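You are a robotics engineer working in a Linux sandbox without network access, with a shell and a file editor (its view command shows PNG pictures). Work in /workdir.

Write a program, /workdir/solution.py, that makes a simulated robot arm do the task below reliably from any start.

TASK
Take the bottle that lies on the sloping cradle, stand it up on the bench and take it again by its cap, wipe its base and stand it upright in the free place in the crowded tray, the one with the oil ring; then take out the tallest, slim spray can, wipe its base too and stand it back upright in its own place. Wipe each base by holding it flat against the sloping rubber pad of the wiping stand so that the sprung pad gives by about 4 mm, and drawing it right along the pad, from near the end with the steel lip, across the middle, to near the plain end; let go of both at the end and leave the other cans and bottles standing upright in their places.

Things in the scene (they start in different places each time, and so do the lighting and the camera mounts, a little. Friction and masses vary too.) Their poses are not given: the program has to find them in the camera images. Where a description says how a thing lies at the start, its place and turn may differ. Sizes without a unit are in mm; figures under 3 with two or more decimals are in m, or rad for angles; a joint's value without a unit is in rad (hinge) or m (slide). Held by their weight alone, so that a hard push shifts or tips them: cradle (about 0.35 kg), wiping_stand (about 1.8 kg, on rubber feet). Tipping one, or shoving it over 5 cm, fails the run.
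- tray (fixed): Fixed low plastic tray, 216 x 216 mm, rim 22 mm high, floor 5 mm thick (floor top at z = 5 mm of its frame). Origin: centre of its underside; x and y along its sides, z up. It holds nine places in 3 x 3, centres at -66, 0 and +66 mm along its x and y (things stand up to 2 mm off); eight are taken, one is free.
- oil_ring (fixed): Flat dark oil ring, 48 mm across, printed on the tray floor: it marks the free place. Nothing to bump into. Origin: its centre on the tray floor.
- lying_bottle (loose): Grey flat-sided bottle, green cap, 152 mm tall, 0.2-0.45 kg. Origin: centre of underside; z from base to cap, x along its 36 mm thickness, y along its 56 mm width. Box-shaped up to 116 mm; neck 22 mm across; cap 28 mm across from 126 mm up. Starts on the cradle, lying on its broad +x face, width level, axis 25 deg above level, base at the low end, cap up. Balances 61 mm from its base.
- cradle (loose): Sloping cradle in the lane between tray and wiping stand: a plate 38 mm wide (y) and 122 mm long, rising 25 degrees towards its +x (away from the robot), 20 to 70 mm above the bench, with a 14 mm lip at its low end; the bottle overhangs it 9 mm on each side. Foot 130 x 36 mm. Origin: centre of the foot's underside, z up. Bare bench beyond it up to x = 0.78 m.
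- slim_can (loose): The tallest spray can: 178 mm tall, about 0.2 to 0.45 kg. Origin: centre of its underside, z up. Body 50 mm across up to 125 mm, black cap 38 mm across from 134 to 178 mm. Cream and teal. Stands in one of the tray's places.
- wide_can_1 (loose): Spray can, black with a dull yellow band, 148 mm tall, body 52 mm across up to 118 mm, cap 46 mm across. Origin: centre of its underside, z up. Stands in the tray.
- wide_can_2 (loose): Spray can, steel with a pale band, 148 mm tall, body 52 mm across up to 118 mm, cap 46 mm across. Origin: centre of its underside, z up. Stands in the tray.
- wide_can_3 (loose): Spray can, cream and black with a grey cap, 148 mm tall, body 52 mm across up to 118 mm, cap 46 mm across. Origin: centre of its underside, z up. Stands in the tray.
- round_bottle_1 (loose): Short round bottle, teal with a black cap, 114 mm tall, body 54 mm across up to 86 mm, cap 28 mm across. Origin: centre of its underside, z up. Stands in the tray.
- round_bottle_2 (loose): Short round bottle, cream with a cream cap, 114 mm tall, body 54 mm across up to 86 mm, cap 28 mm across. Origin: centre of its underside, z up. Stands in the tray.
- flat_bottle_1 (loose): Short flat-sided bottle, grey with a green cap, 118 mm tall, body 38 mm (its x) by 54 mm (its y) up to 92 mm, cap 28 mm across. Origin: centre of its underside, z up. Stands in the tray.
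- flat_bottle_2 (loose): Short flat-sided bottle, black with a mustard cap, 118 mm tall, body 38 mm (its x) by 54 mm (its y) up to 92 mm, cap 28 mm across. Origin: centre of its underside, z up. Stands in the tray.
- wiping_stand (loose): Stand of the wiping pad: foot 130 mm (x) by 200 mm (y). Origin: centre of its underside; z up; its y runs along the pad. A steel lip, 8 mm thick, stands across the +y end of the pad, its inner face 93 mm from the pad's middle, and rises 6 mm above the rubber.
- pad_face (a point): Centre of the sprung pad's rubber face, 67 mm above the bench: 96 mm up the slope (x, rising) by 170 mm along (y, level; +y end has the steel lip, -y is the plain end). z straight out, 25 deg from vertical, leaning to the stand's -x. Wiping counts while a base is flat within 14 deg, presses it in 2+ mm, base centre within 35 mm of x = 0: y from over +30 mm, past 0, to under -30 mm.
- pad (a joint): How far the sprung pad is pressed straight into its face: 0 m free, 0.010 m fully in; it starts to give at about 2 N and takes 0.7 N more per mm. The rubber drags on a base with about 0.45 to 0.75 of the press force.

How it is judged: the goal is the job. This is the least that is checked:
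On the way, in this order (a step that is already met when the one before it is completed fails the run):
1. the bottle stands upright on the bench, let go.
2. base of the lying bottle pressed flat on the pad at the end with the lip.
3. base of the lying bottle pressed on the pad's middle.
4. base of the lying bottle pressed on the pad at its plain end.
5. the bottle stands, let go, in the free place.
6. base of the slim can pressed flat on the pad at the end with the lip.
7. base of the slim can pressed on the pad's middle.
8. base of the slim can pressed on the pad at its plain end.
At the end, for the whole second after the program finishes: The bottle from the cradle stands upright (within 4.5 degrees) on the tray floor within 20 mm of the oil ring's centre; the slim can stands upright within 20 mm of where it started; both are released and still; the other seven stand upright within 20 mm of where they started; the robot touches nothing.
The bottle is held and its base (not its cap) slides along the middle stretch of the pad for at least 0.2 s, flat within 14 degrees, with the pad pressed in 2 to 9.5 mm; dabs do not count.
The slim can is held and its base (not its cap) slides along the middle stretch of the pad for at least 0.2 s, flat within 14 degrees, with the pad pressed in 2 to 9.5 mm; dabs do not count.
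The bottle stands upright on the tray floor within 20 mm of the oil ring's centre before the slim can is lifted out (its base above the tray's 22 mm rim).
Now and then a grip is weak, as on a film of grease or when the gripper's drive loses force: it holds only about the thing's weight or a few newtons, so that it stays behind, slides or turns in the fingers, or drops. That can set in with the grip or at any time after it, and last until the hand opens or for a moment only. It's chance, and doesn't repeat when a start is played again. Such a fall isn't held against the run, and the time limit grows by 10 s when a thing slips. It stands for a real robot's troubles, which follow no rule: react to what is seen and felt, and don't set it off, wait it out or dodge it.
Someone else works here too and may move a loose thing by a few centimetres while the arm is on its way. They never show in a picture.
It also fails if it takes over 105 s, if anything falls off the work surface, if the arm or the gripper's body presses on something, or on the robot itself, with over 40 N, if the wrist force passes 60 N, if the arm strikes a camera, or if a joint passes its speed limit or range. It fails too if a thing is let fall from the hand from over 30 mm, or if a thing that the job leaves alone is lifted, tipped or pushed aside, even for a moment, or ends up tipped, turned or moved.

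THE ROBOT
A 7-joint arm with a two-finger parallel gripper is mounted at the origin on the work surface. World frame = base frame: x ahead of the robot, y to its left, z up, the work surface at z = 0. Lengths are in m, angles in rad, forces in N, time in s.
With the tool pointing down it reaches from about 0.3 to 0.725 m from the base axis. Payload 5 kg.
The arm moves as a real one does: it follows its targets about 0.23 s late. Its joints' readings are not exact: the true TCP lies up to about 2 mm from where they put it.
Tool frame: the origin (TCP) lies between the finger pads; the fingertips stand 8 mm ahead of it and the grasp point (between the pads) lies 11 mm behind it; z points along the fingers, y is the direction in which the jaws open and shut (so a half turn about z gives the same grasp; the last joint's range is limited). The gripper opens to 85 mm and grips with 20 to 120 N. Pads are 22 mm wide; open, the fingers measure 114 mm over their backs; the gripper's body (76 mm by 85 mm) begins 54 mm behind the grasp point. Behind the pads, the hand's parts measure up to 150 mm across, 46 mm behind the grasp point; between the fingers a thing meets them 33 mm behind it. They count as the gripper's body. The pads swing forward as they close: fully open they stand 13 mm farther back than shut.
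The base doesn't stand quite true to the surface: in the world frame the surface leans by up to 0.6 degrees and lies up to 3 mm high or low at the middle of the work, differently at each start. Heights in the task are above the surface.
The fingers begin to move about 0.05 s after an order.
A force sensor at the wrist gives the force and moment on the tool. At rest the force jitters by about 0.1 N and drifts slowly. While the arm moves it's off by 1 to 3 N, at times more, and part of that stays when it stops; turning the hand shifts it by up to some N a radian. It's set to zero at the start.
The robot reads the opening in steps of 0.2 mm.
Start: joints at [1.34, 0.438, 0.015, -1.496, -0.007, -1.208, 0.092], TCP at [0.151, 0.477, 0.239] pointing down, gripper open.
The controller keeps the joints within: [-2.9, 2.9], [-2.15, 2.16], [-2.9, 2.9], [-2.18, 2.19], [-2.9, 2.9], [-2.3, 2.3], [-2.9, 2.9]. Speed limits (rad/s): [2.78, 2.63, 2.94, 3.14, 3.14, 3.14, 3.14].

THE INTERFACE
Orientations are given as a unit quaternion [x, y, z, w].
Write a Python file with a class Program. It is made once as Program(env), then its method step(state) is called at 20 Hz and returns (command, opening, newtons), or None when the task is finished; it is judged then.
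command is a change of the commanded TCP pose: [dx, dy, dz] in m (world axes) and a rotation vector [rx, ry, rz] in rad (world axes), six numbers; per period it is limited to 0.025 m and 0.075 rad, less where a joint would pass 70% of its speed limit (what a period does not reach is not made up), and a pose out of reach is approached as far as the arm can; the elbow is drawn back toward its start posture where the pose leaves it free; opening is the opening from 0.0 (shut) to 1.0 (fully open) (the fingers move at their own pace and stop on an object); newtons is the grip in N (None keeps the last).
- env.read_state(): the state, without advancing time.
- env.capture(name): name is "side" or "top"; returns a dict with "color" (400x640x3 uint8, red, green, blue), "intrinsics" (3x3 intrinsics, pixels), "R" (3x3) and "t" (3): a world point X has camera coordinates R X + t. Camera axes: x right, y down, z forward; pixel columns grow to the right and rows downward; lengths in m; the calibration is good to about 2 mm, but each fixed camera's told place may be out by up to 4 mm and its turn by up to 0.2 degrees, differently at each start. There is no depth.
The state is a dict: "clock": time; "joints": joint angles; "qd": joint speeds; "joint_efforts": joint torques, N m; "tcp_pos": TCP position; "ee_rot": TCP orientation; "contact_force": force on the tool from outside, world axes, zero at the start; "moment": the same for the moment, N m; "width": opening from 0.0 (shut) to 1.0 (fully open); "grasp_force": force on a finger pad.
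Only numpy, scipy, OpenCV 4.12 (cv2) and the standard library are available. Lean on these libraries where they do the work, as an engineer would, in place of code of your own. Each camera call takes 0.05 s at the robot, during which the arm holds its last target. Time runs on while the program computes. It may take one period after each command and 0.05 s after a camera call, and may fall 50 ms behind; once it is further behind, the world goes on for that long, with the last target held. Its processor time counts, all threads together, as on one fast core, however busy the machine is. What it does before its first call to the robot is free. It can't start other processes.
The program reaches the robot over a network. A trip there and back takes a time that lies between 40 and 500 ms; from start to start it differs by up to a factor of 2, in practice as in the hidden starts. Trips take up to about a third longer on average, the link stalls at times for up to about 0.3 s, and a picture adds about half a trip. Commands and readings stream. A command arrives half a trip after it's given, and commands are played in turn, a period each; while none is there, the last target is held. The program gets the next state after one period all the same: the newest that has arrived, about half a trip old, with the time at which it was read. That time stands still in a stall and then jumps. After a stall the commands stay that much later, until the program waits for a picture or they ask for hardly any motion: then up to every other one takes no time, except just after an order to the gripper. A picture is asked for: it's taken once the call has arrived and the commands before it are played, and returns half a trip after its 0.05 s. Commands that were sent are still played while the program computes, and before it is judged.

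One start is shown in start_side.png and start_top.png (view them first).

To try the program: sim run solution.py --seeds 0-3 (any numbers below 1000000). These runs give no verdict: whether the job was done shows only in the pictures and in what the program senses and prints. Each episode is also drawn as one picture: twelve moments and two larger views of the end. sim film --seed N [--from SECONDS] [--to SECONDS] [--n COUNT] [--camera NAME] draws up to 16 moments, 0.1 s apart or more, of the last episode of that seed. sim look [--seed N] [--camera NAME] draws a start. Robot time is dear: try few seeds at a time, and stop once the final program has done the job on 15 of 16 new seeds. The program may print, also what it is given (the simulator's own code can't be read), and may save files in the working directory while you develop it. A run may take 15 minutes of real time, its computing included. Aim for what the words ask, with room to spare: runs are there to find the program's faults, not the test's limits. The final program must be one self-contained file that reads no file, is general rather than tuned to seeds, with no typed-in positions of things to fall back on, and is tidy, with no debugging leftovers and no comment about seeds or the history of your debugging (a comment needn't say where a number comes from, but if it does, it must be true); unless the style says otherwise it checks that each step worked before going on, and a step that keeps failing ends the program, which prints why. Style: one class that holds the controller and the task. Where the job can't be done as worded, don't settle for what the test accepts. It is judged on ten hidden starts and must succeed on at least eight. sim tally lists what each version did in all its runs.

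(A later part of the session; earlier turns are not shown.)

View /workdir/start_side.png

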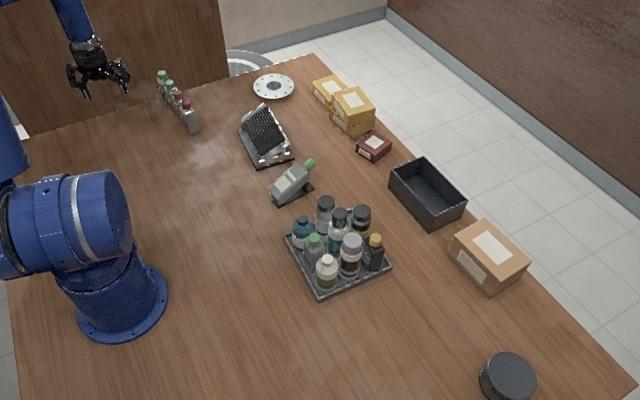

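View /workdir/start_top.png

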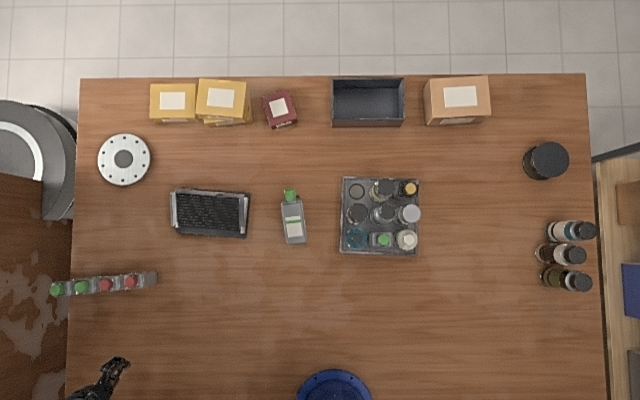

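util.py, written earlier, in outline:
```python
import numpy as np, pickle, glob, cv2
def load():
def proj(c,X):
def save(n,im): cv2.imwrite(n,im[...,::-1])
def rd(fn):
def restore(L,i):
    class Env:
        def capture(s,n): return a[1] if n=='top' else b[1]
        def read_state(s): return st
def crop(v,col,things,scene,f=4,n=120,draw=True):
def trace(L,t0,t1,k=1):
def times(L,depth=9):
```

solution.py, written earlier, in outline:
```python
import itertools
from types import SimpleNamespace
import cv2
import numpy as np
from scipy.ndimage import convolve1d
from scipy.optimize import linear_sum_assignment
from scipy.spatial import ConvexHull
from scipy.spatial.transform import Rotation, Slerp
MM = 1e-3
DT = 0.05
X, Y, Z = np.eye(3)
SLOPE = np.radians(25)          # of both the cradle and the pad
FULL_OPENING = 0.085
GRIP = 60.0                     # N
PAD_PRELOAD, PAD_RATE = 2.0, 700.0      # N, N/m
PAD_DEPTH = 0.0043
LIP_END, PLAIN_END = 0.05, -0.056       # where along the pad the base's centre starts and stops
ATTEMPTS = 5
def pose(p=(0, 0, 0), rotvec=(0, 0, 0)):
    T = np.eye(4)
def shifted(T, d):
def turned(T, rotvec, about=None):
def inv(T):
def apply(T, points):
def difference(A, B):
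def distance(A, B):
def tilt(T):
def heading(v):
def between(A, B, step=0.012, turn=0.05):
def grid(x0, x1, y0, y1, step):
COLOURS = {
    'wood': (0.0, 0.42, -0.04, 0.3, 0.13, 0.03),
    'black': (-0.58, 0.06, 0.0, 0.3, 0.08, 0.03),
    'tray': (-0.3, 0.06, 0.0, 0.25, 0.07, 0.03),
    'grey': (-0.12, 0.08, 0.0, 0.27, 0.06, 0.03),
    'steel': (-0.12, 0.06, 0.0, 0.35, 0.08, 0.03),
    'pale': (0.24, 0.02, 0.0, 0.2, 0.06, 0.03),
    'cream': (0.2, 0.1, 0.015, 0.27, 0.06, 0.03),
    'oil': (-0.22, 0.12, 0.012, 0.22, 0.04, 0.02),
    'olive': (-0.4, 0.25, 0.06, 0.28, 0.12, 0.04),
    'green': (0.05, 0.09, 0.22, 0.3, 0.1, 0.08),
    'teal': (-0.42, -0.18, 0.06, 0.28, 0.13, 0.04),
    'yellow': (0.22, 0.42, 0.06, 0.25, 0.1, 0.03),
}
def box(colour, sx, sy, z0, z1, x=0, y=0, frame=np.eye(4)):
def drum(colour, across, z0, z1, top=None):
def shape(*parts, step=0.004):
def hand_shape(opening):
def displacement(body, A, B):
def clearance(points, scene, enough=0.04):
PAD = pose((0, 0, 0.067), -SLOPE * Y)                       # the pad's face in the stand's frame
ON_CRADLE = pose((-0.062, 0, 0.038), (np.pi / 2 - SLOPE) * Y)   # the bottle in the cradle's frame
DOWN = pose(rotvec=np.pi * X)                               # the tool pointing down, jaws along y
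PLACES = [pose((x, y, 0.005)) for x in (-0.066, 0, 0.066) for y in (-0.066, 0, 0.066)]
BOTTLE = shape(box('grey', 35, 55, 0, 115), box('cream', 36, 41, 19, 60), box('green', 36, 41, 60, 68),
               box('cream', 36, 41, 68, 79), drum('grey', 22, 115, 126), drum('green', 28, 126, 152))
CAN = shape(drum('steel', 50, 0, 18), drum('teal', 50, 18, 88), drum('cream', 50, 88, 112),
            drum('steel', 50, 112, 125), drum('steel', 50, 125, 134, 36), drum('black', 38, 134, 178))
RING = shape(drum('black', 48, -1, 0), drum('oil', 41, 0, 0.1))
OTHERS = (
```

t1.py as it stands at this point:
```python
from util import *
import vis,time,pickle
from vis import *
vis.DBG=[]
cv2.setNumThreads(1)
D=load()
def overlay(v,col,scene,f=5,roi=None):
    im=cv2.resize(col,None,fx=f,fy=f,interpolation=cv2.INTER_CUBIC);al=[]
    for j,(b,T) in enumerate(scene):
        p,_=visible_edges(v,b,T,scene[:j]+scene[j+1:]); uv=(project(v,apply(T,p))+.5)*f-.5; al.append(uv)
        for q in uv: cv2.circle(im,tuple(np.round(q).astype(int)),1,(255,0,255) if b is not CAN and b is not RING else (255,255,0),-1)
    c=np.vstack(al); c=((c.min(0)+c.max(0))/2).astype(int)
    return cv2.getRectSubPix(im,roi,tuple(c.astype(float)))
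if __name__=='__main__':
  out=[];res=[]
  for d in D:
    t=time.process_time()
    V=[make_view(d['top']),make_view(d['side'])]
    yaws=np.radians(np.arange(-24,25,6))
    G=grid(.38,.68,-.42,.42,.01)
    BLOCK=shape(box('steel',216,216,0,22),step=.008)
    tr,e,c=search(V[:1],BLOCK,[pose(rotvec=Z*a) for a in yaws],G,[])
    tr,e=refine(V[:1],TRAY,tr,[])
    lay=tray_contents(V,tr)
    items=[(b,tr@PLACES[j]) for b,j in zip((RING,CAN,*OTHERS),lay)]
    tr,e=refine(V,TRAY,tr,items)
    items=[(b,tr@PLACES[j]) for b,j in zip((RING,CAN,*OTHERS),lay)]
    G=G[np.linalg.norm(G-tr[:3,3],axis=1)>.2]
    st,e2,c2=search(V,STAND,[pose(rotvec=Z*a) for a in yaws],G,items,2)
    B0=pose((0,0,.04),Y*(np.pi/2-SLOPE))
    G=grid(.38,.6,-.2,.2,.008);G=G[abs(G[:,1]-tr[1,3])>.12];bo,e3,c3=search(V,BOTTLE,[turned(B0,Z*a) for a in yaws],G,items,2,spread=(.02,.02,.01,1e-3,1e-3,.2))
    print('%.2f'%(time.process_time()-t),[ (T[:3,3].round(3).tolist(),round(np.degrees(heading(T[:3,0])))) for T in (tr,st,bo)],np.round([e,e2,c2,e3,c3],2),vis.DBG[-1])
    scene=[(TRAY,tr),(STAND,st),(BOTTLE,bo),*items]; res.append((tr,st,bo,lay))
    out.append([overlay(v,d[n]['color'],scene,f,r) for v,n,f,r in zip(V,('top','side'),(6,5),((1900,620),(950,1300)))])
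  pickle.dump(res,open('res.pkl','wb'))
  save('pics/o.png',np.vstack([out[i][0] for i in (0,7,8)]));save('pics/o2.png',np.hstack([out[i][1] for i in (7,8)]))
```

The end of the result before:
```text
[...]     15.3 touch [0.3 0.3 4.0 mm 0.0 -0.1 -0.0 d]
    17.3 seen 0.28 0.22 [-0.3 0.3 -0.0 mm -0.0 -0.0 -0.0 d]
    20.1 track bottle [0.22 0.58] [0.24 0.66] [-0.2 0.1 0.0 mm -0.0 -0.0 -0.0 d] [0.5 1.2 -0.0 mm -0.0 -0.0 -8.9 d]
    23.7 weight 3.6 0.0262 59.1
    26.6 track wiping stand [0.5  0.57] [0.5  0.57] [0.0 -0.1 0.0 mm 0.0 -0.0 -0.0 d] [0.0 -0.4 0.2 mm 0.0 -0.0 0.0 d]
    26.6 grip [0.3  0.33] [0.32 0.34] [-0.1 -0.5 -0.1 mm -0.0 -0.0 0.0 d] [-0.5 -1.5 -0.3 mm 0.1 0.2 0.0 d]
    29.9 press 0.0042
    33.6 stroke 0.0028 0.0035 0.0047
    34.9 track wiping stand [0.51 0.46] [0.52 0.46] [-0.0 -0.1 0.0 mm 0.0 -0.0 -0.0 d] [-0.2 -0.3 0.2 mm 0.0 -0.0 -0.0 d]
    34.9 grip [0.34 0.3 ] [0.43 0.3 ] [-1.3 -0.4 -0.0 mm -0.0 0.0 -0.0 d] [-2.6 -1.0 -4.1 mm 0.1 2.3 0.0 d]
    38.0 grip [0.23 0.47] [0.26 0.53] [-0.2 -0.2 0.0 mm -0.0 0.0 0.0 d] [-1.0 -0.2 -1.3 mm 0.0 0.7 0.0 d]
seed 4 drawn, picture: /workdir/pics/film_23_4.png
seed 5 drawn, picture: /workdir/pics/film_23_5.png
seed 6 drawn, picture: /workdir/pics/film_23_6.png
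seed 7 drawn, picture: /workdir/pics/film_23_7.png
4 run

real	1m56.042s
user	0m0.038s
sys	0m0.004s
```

```bash
cd /workdir; cat > show.py <<'E'
import sys
from util import *
import solution as S
o=[]
for a in sys.argv[1:]:
  f,i=a.split(':');L=rd(f);p,_,_=restore(L,int(i));it=p.held or (p.bottle if not any(s[4]['held']=='slim can' for s in L['shot'] if s[2]['clock']<p.state['clock']+6) else p.can)
  T=p.tool@it.grip if p.held else it.pose
  for v,c in zip(p.views,p.cols):
    im=crop(v,c,[(it.body,T)],p.arm()+p.scene(it),4,120);cv2.putText(im,'%s %.1f'%(a,p.state['clock']),(5,20),0,.6,(255,255,255),2);o.append(im)
while len(o)%4:o.append(0*o[0])
save('pics/o.png',np.vstack([np.hstack(o[i:i+4]) for i in range(0,len(o),4)]))
E
python3 -c "
from util import *
L=rd('21190410');trace(L,37.5,39);print();L=rd('21190436');trace(L,25,26.5)"; python3 show.py 21190410:7 21190436:2 21190380:2 21190380:3 21190380:4 21190380:6 21190380:7 21190380:9 21190380:10 21190380:11
```

View /workdir/pics/o.png

View /workdir/pics/film_23_7.png

```text
37.50 [ 606.3 -311.0  307.9] [ 0.6 -1.7 -3.1] F [-0.7 -2.7 -3.4] M [-4.9 12.5 -3.0] w26.2 g59 qd0.12 put_in_tray/travel/settle
37.55 [ 606.3 -311.4  308.3] [ 0.7 -1.2 -3.5] F [-0.8 -2.7 -3.3] M [-2.6 12.0 -2.1] w26.2 g59 qd0.12 put_in_tray/travel/settle
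37.59 [ 606.4 -311.4  308.4] [ 0.5 -1.3 -3.6] F [-0.8 -2.6 -3.2] M [-1.5 10.0 -2.9] w26.2 g59 qd0.12 put_in_tray/travel/settle
37.65 [ 606.7 -311.2  308.3] [ 0.2 -1.4 -3.5] F [-0.8 -2.5 -3.1] M [-0.5  9.5 -2.6] w26.2 g59 qd0.10 put_in_tray/travel/settle
37.69 [ 606.9 -311.1  308.1] [ 0.0 -1.5 -3.3] F [-0.5 -2.4 -3.1] M [ 0.0  8.8 -2.5] w26.2 g59 qd0.09 put_in_tray/travel/settle
37.75 [ 607.0 -311.3  307.6] [-0.1 -1.4 -2.8] F [-0.2 -2.3 -3.1] M [ 0.1  9.1 -2.9] w26.2 g59 qd0.08 put_in_tray/travel/settle
37.79 [ 607.1 -311.4  307.2] [-0.1 -1.2 -2.4] F [-0.4 -2.4 -3.4] M [-0.3  9.6 -2.7] w26.2 g59 qd0.07 put_in_tray/set_down/move
38.17 [ 608.2 -312.8  306.1] [-1.2  0.2 -1.8] F [-0.6 -2.6 -3.2] M [-0.7  8.7 -2.8] w26.2 g59 qd0.02 put_in_tray/set_down/move
38.23 [ 608.1 -312.9  306.0] [-1.1  0.2 -3.7] F [-0.6 -2.4 -3.0] M [-2.1  7.7 -2.5] w26.2 g59 qd0.02 put_in_tray/set_down/move
38.28 [ 607.8 -312.8  305.6] [-0.6  0.0 -7.3] F [-0.5 -2.5 -2.9] M [-1.2  9.8 -3.0] w26.2 g59 qd0.03 put_in_tray/set_down/move
38.33 [ 607.5 -312.7  305.2] [ -0.0  -0.2 -12.3] F [-0.7 -2.5 -2.9] M [-0.1 10.0 -2.6] w26.2 g59 qd0.03 put_in_tray/set_down/move
38.38 [ 607.2 -312.6  304.7] [  0.6  -0.5 -17.9] F [-0.6 -2.6 -3.0] M [-1.1 10.2 -1.6] w26.2 g59 qd0.02 put_in_tray/set_down/move
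38.43 [ 607.0 -312.5  304.3] [  1.1  -0.7 -23.5] F [-0.7 -2.5 -3.1] M [-3.0  9.0 -2.3] w26.2 g59 qd0.02 put_in_tray/set_down/move
38.48 [ 606.7 -312.3  303.7] [  1.7  -1.0 -28.9] F [-0.4 -2.8 -2.8] M [-3.5  6.9 -2.9] w26.2 g59 qd0.04 put_in_tray/set_down/move
38.52 [ 606.2 -312.0  302.8] [  2.5  -1.5 -33.9] F [-0.1 -2.7 -2.6] M [-3.6  3.9 -2.5] w26.2 g59 qd0.08 put_in_tray/set_down/move
38.58 [ 605.1 -311.4  300.9] [  3.8  -2.2 -38.1] F [-1.3 -2.2 -3.0] M [ 5.9 23.5 -2.6] w26.2 g59 qd0.13 put_in_tray/set_down/move
38.63 [ 605.7 -311.6  297.9] [  3.5  -2.2 -41.0] F [-0.4 -2.9 -2.2] M [ 0.2  5.7 -3.3] w26.2 g59 qd0.22 put_in_tray/set_down/move
38.68 [ 606.5 -311.9  294.7] [  3.0  -2.0 -43.8] F [-0.1 -3.3 -2.1] M [-4.0  4.7 -3.0] w26.2 g59 qd0.21 put_in_tray/set_down/move
38.73 [ 606.9 -312.1  291.1] [  2.9  -2.0 -46.2] F [-0.0 -3.2 -2.8] M [-3.0  8.0 -2.5] w26.2 g59 qd0.22 put_in_tray/set_down/move
38.78 [ 607.4 -312.3  287.2] [  2.6  -1.9 -48.4] F [-0.6 -2.7 -2.5] M [-2.2  8.2 -3.2] w26.2 g59 qd0.23 put_in_tray/set_down/move

25.02 [660.5 -39.1 134.1] [-0.2 -0.5 -0.7] F [0.7 5.5 4.5] M [39.8 -4.4 -4.3] w26.2 g59 qd0.02 take_by_cap/take/move
25.08 [660.5 -39.1 134.1] [-0.2 -0.5 -0.4] F [ 1.1  5.3 -2.1] M [28.0 -9.2 -3.5] w26.2 g59 qd0.02 take_by_cap/take/move
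25.12 [660.4 -39.2 134.0] [-0.1 -0.4  1.1] F [0.8 4.8 0.6] M [29.3 -6.9 -4.7] w26.2 g59 qd0.02 take_by_cap/take/move
25.18 [660.3 -39.3 133.8] [ 0.0 -0.4  3.9] F [ 0.5  4.6 -1.1] M [21.9 -3.9 -4.2] w27.3 g19 qd0.02 take_by_cap/take/move
25.23 [660.2 -39.3 133.8] [ 0.1 -0.3  7.5] F [0.9 4.9 1.1] M [30.8 -8.3 -4.0] w27.4 g14 qd0.02 take_by_cap/take/move
25.27 [660.2 -39.3 133.8] [ 0.0 -0.3 10.9] F [0.5 4.9 0.0] M [30.8 -7.1 -3.9] w27.4 g14 qd0.02 take_by_cap/take/move
25.32 [660.2 -39.3 133.8] [ 0.1 -0.3 13.3] F [ 0.4  4.5 -1.2] M [22.8 -4.5 -4.5] w27.4 g13 qd0.02 take_by_cap/take/move
25.38 [660.3 -39.3 133.9] [-0.0 -0.3 14.2] F [ 0.3  4.5 -1.1] M [21.1 -0.4 -3.3] w27.4 g13 qd0.02 take_by_cap/take/move
25.43 [660.6 -39.3 134.4] [-0.3 -0.3 14.0] F [ 0.2  4.5 -1.5] M [19.3  0.8 -4.0] w27.4 g13 qd0.02 take_by_cap/take/move
25.48 [661.0 -39.3 135.2] [-0.7 -0.4 13.2] F [ 0.0  4.2 -1.5] M [16.0  2.0 -4.1] w27.4 g13 qd0.03 take_by_cap/take/settle
25.53 [661.3 -39.2 136.6] [-1.0 -0.5 11.8] F [ 1.0  3.5 -1.5] M [10.7 -4.0 -4.3] w27.4 g12 qd0.08 take_by_cap/take/settle
25.58 [659.8 -39.1 138.3] [ 0.4 -0.5 10.1] F [ 0.6  4.4 -1.4] M [21.3 -4.1 -4.4] w27.4 g12 qd0.14 take_by_cap/take/settle
25.63 [659.3 -39.0 140.6] [ 1.0 -0.6  7.7] F [ 0.3  4.4 -1.6] M [18.1 -4.3 -4.3] w27.4 g11 qd0.11 take_by_cap/take/settle
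25.68 [659.8 -39.0 143.3] [ 0.5 -0.6  5.1] F [ 0.5  4.4 -0.9] M [17.6  0.9 -3.6] w27.4 g10 qd0.08 take_by_cap/take/settle
25.73 [660.5 -39.1 145.6] [-0.2 -0.6  2.8] F [-0.0  4.3 -0.6] M [16.8 -1.0 -3.2] w27.4 g9 qd0.06 take_by_cap/take/settle
25.78 [660.9 -39.1 147.1] [-0.6 -0.5  1.3] F [ 0.3  4.3 -0.7] M [18.9 -1.5 -2.9] w27.3 g12 qd0.05 take_by_cap/take/settle
25.83 [660.9 -39.2 147.9] [-0.7 -0.4  0.5] F [ 0.8  4.4 -1.1] M [21.5 -4.8 -3.5] w27.1 g13 qd0.03 take_by_cap/take/settle
25.88 [660.8 -39.3 148.1] [-0.5 -0.4  0.3] F [ 0.6  4.4 -0.8] M [20.4 -7.0 -3.4] w27.1 g13 qd0.03 take_by_cap/take/mean_force
25.93 [660.6 -39.3 148.1] [-0.3 -0.4  0.2] F [1.0 4.5 0.2] M [ 24.8 -10.3  -3.6] w27.1 g13 qd0.02 take_by_cap/take/mean_force
25.98 [660.4 -39.3 148.2] [-0.2 -0.4  0.2] F [0.9 4.6 0.3] M [ 24.1 -12.1  -4.1] w27.1 g13 qd0.02 take_by_cap/take/mean_force
26.02 [660.4 -39.3 148.2] [-0.1 -0.4  0.2] F [1.0 4.6 0.1] M [ 24.9 -10.5  -3.5] w27.1 g13 qd0.02 take_by_cap/take/mean_force
26.07 [660.4 -39.3 148.2] [-0.1 -0.4  0.2] F [0.9 4.8 0.5] M [ 25.4 -11.2  -4.1] w27.1 g13 qd0.02 recover/pause
26.12 [660.4 -39.3 148.1] [-0.1 -0.4  0.3] F [1.1 4.8 1.0] M [ 26.5 -12.7  -3.5] w27.1 g13 qd0.02 recover/pause
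26.18 [660.4 -39.3 148.2] [-0.1 -0.4  0.2] F [ 0.9  4.5 -1.2] M [21.9 -6.4 -4.1] w27.1 g13 qd0.02 recover/pause
26.23 [660.5 -39.3 148.5] [-0.2 -0.3 -0.1] F [ 0.8  4.7 -1.0] M [21.7 -6.6 -3.5] w27.1 g13 qd0.02 recover/pause
26.28 [660.6 -39.3 148.9] [-0.4 -0.3 -0.5] F [ 0.6  4.6 -1.3] M [21.2 -2.8 -3.5] w27.1 g13 qd0.01 recover/pause
26.32 [660.7 -39.4 149.1] [-0.5 -0.3 -0.8] F [ 0.2  4.5 -1.3] M [21.8 -0.0 -4.6] w27.1 g13 qd0.01 recover/pause
26.38 [660.9 -39.4 149.4] [-0.6 -0.3 -1.0] F [ 0.2  4.6 -1.3] M [20.6  0.6 -3.5] w27.1 g13 qd0.01 recover/pause
26.43 [661.0 -39.4 149.5] [-0.7 -0.2 -1.1] F [ 0.3  4.5 -1.3] M [19.5  1.3 -3.8] w27.1 g13 qd0.01 recover/pause
26.48 [661.1 -39.4 149.6] [0.0 0.0 0.0] F [ 0.1  4.5 -1.1] M [18.1  2.5 -4.1] w27.1 g13 qd0.01 recover/back_off
```

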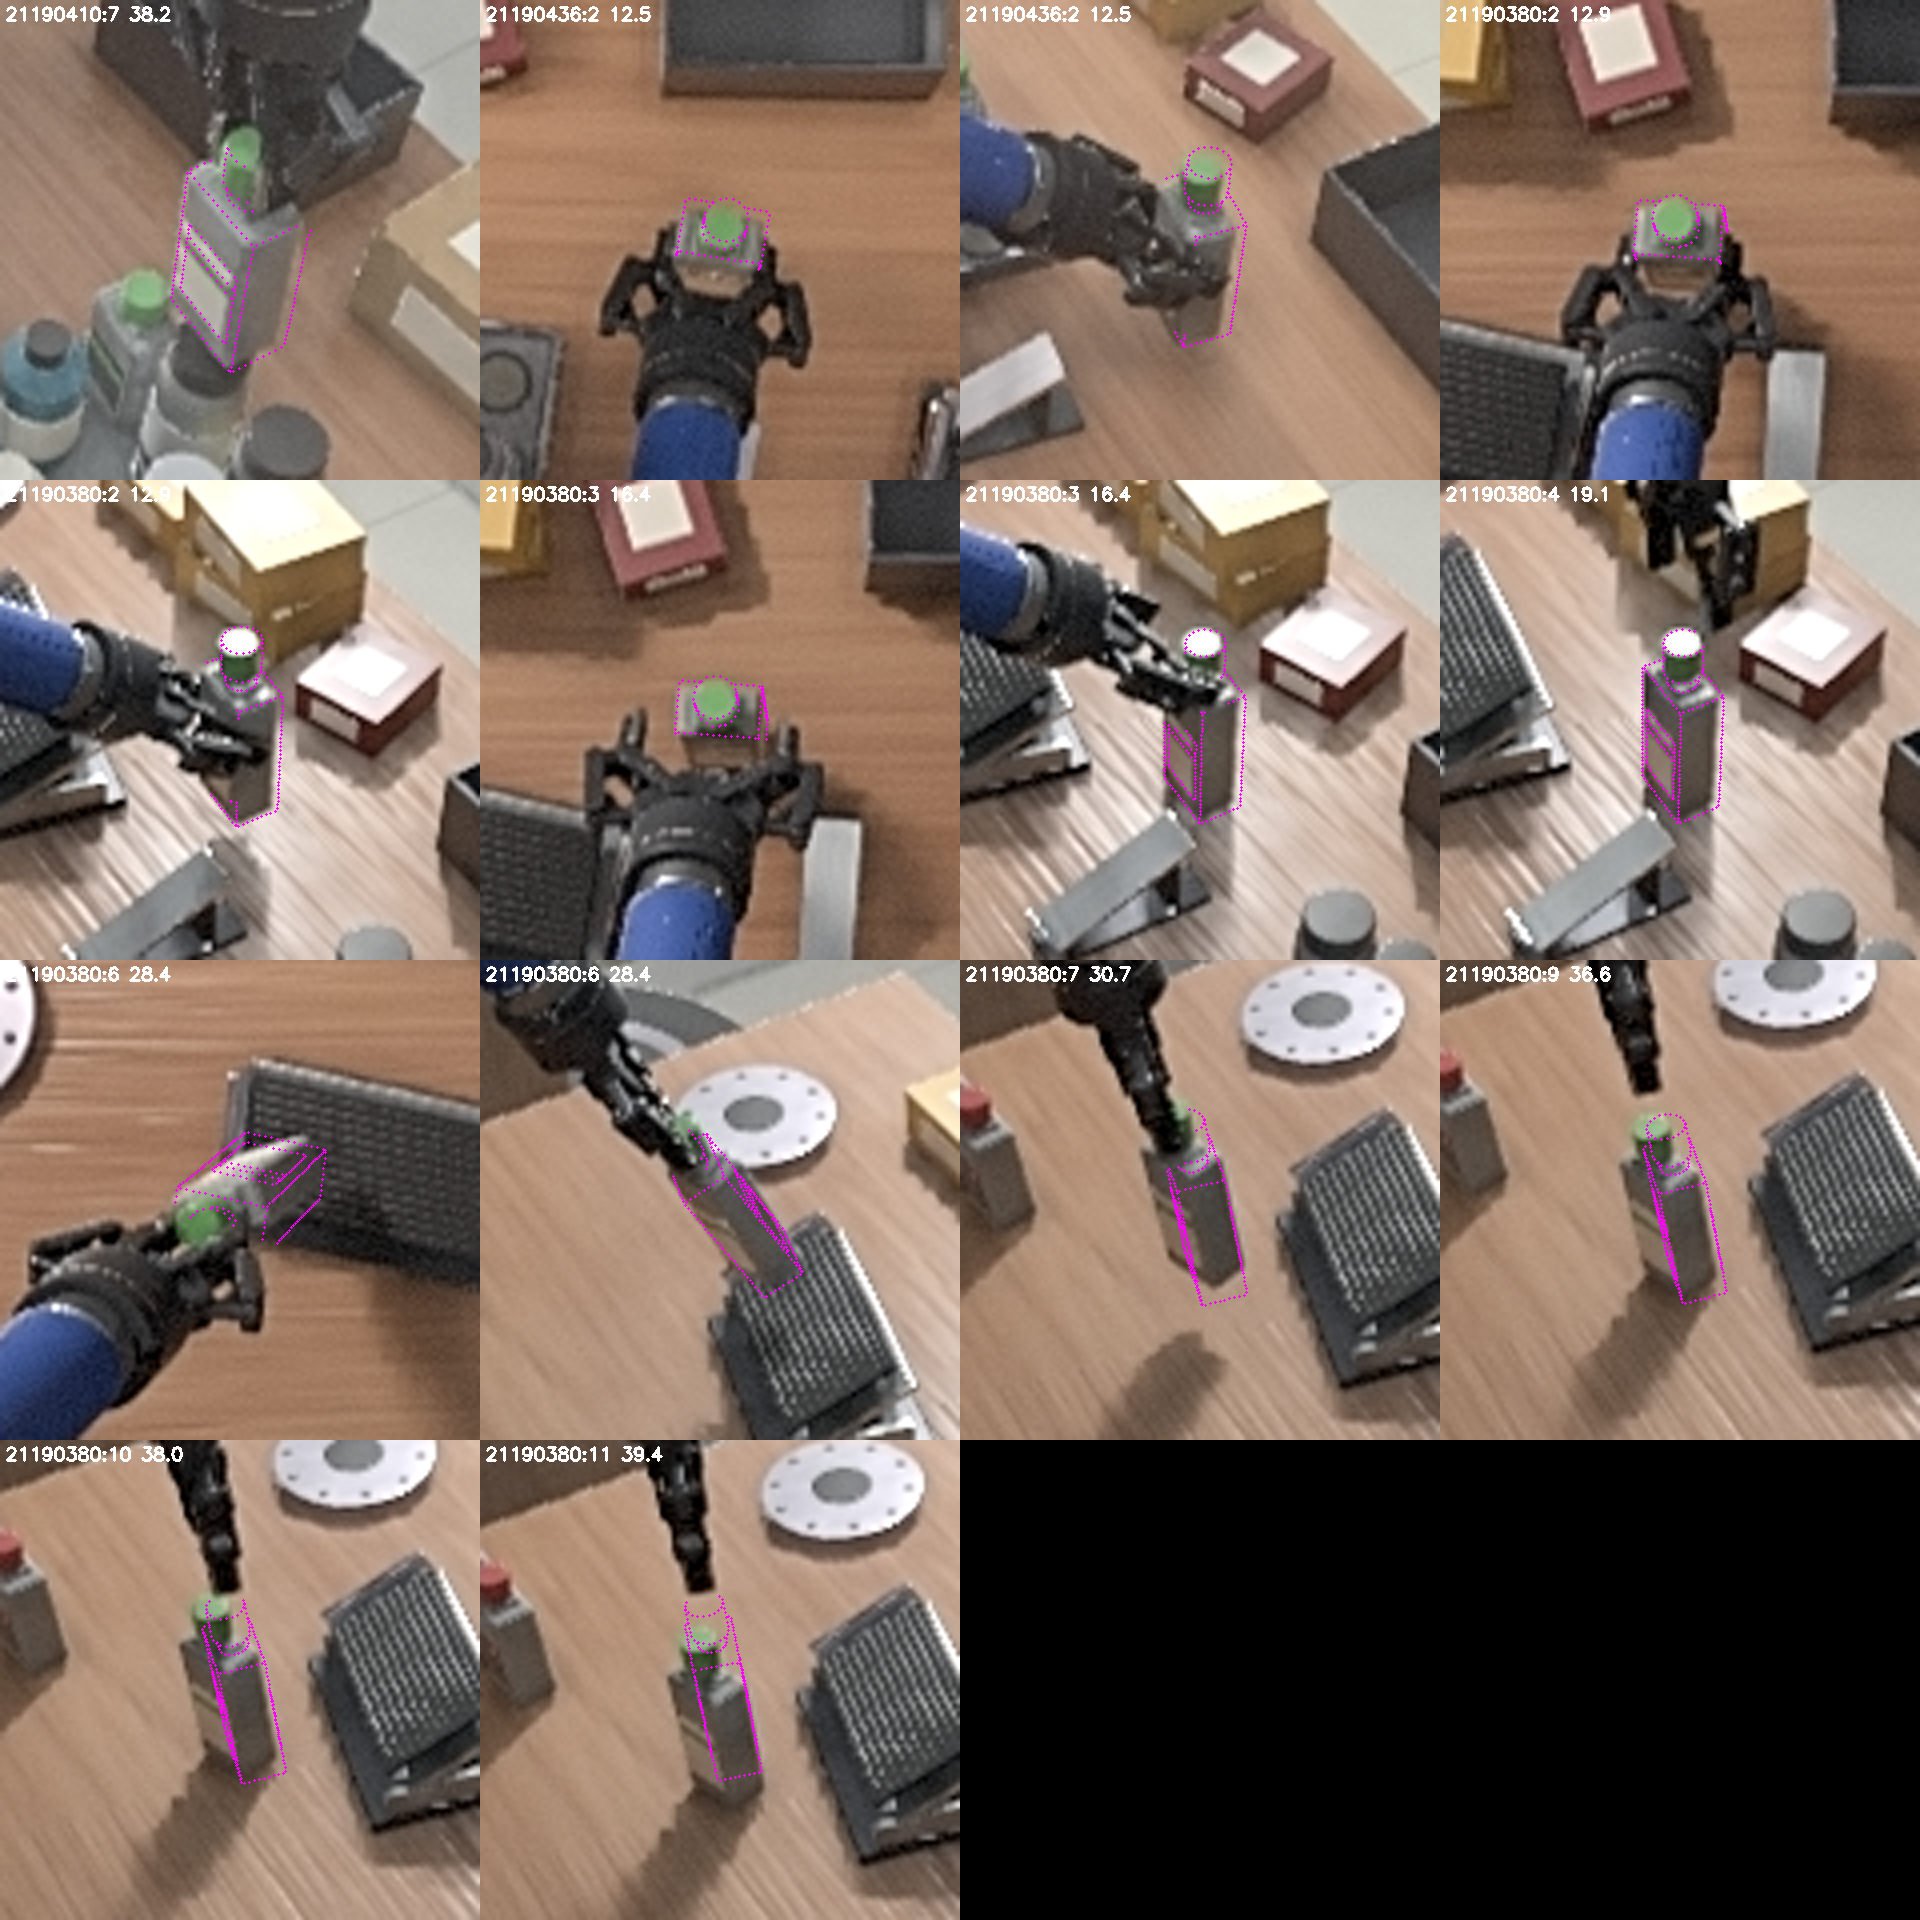

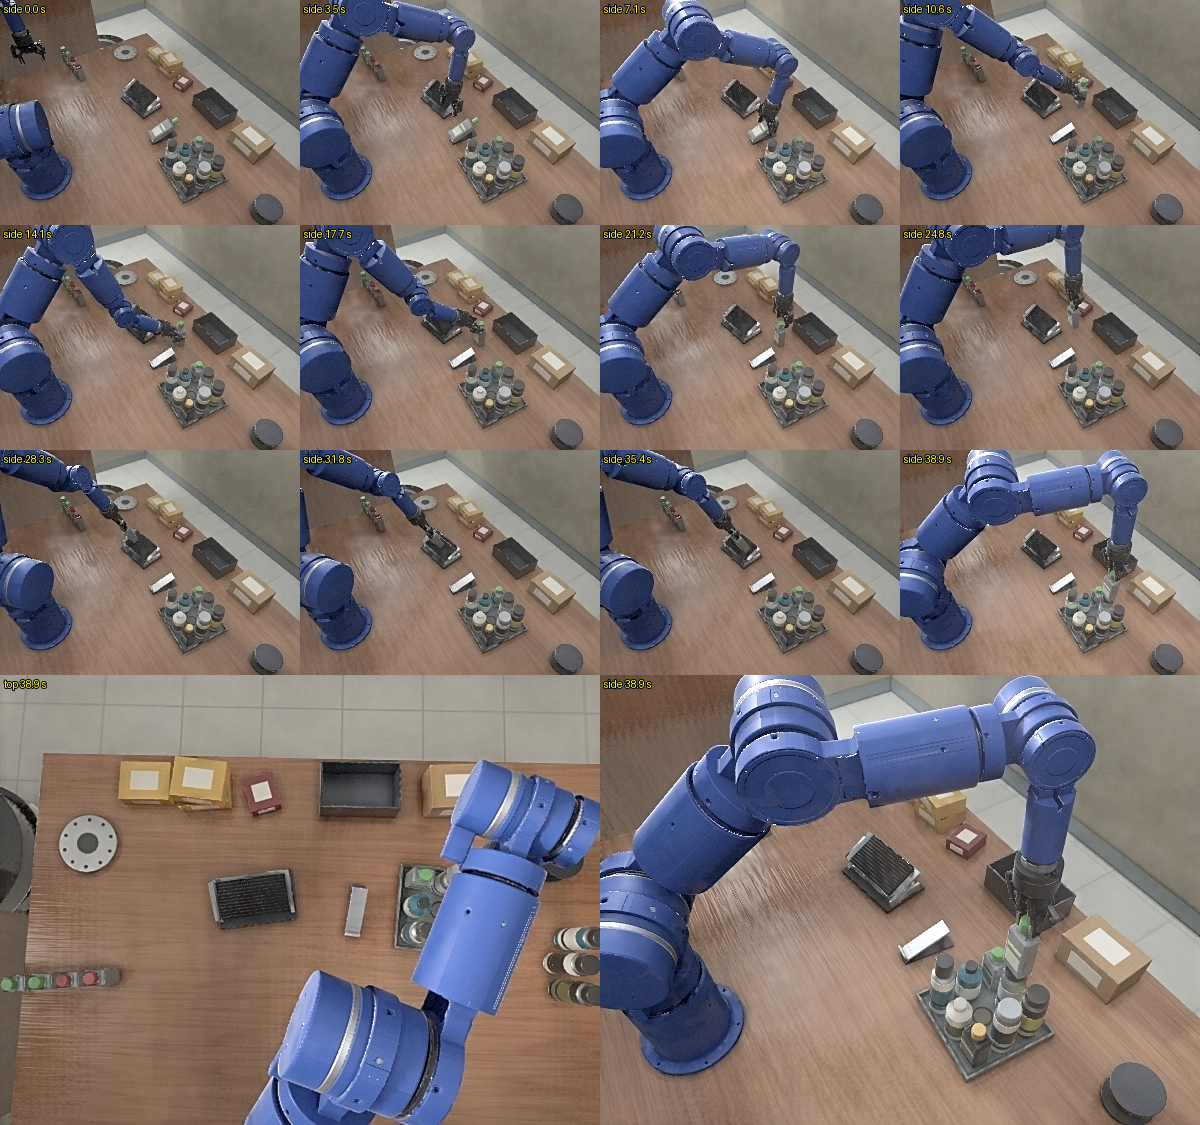

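```bash
cd /workdir; cat > t5.py <<'E'
from util import *
import solution as S
from solution import *
o=[]
for f,i in (('21190380',10),('21190380',4),('21190436',5),('21190415',8)):
  L=rd(f);p,_,_=restore(L,i);it=p.bottle;T=p.tool@it.grip if p.held else it.pose
  v=p.item_views(p.views)[-1];names=list(COLOURS)
  ims=[p.cols[-1]]+[np.repeat(((v.match[names.index(n)]*v.free+1)*127).clip(0,255).astype('u1')[...,None],3,2) for n in ('grey','cream','green')]
  o.append(np.hstack([crop(v,c,[(it.body,T)],p.arm()+p.scene(it),4,100) for c in ims]))
save('pics/o.png',np.vstack(o))
L=rd('21190410');V=[make_view(n,r,np.eye(4)) for n,r,*_ in L['shot'][:2]]
yaws = [pose(rotvec=a * Z) for a in np.radians(np.arange(-28, 29, 7))];area = grid(0.36, 0.72, -0.45, 0.45, 0.012)
g,=rough_poses(V[:1], FULL_TRAY, yaws, area, 1);t,e=refine(V[:1], TRAY, g, [], ON_BENCH, widths=(3, 2, 1.2));print(g[:3,3],heading(g[:,0]),t[:3,3],heading(t[:,0]),e,L['shot'][2][4]['tray'][:3,3])
c=list(zip((RING,CAN,*OTHERS),tray_contents(V,t)))
save('pics/o2.png',np.hstack([crop(v,s[1]['color'],[(TRAY,t),c[0],c[1]],c,6,160) for v,s in zip(V,L['shot'])]))
E
python3 t5.py
```

View /workdir/pics/o.png

View /workdir/pics/o2.png

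```text
[ 0.552 -0.318  0.   ] -0.12217304763960307 [ 5.51459097e-01 -3.14986687e-01  8.90197674e-05] -0.07265873030479232 0.36154568 [ 0.54892332 -0.31092556 -0.00076832]
```

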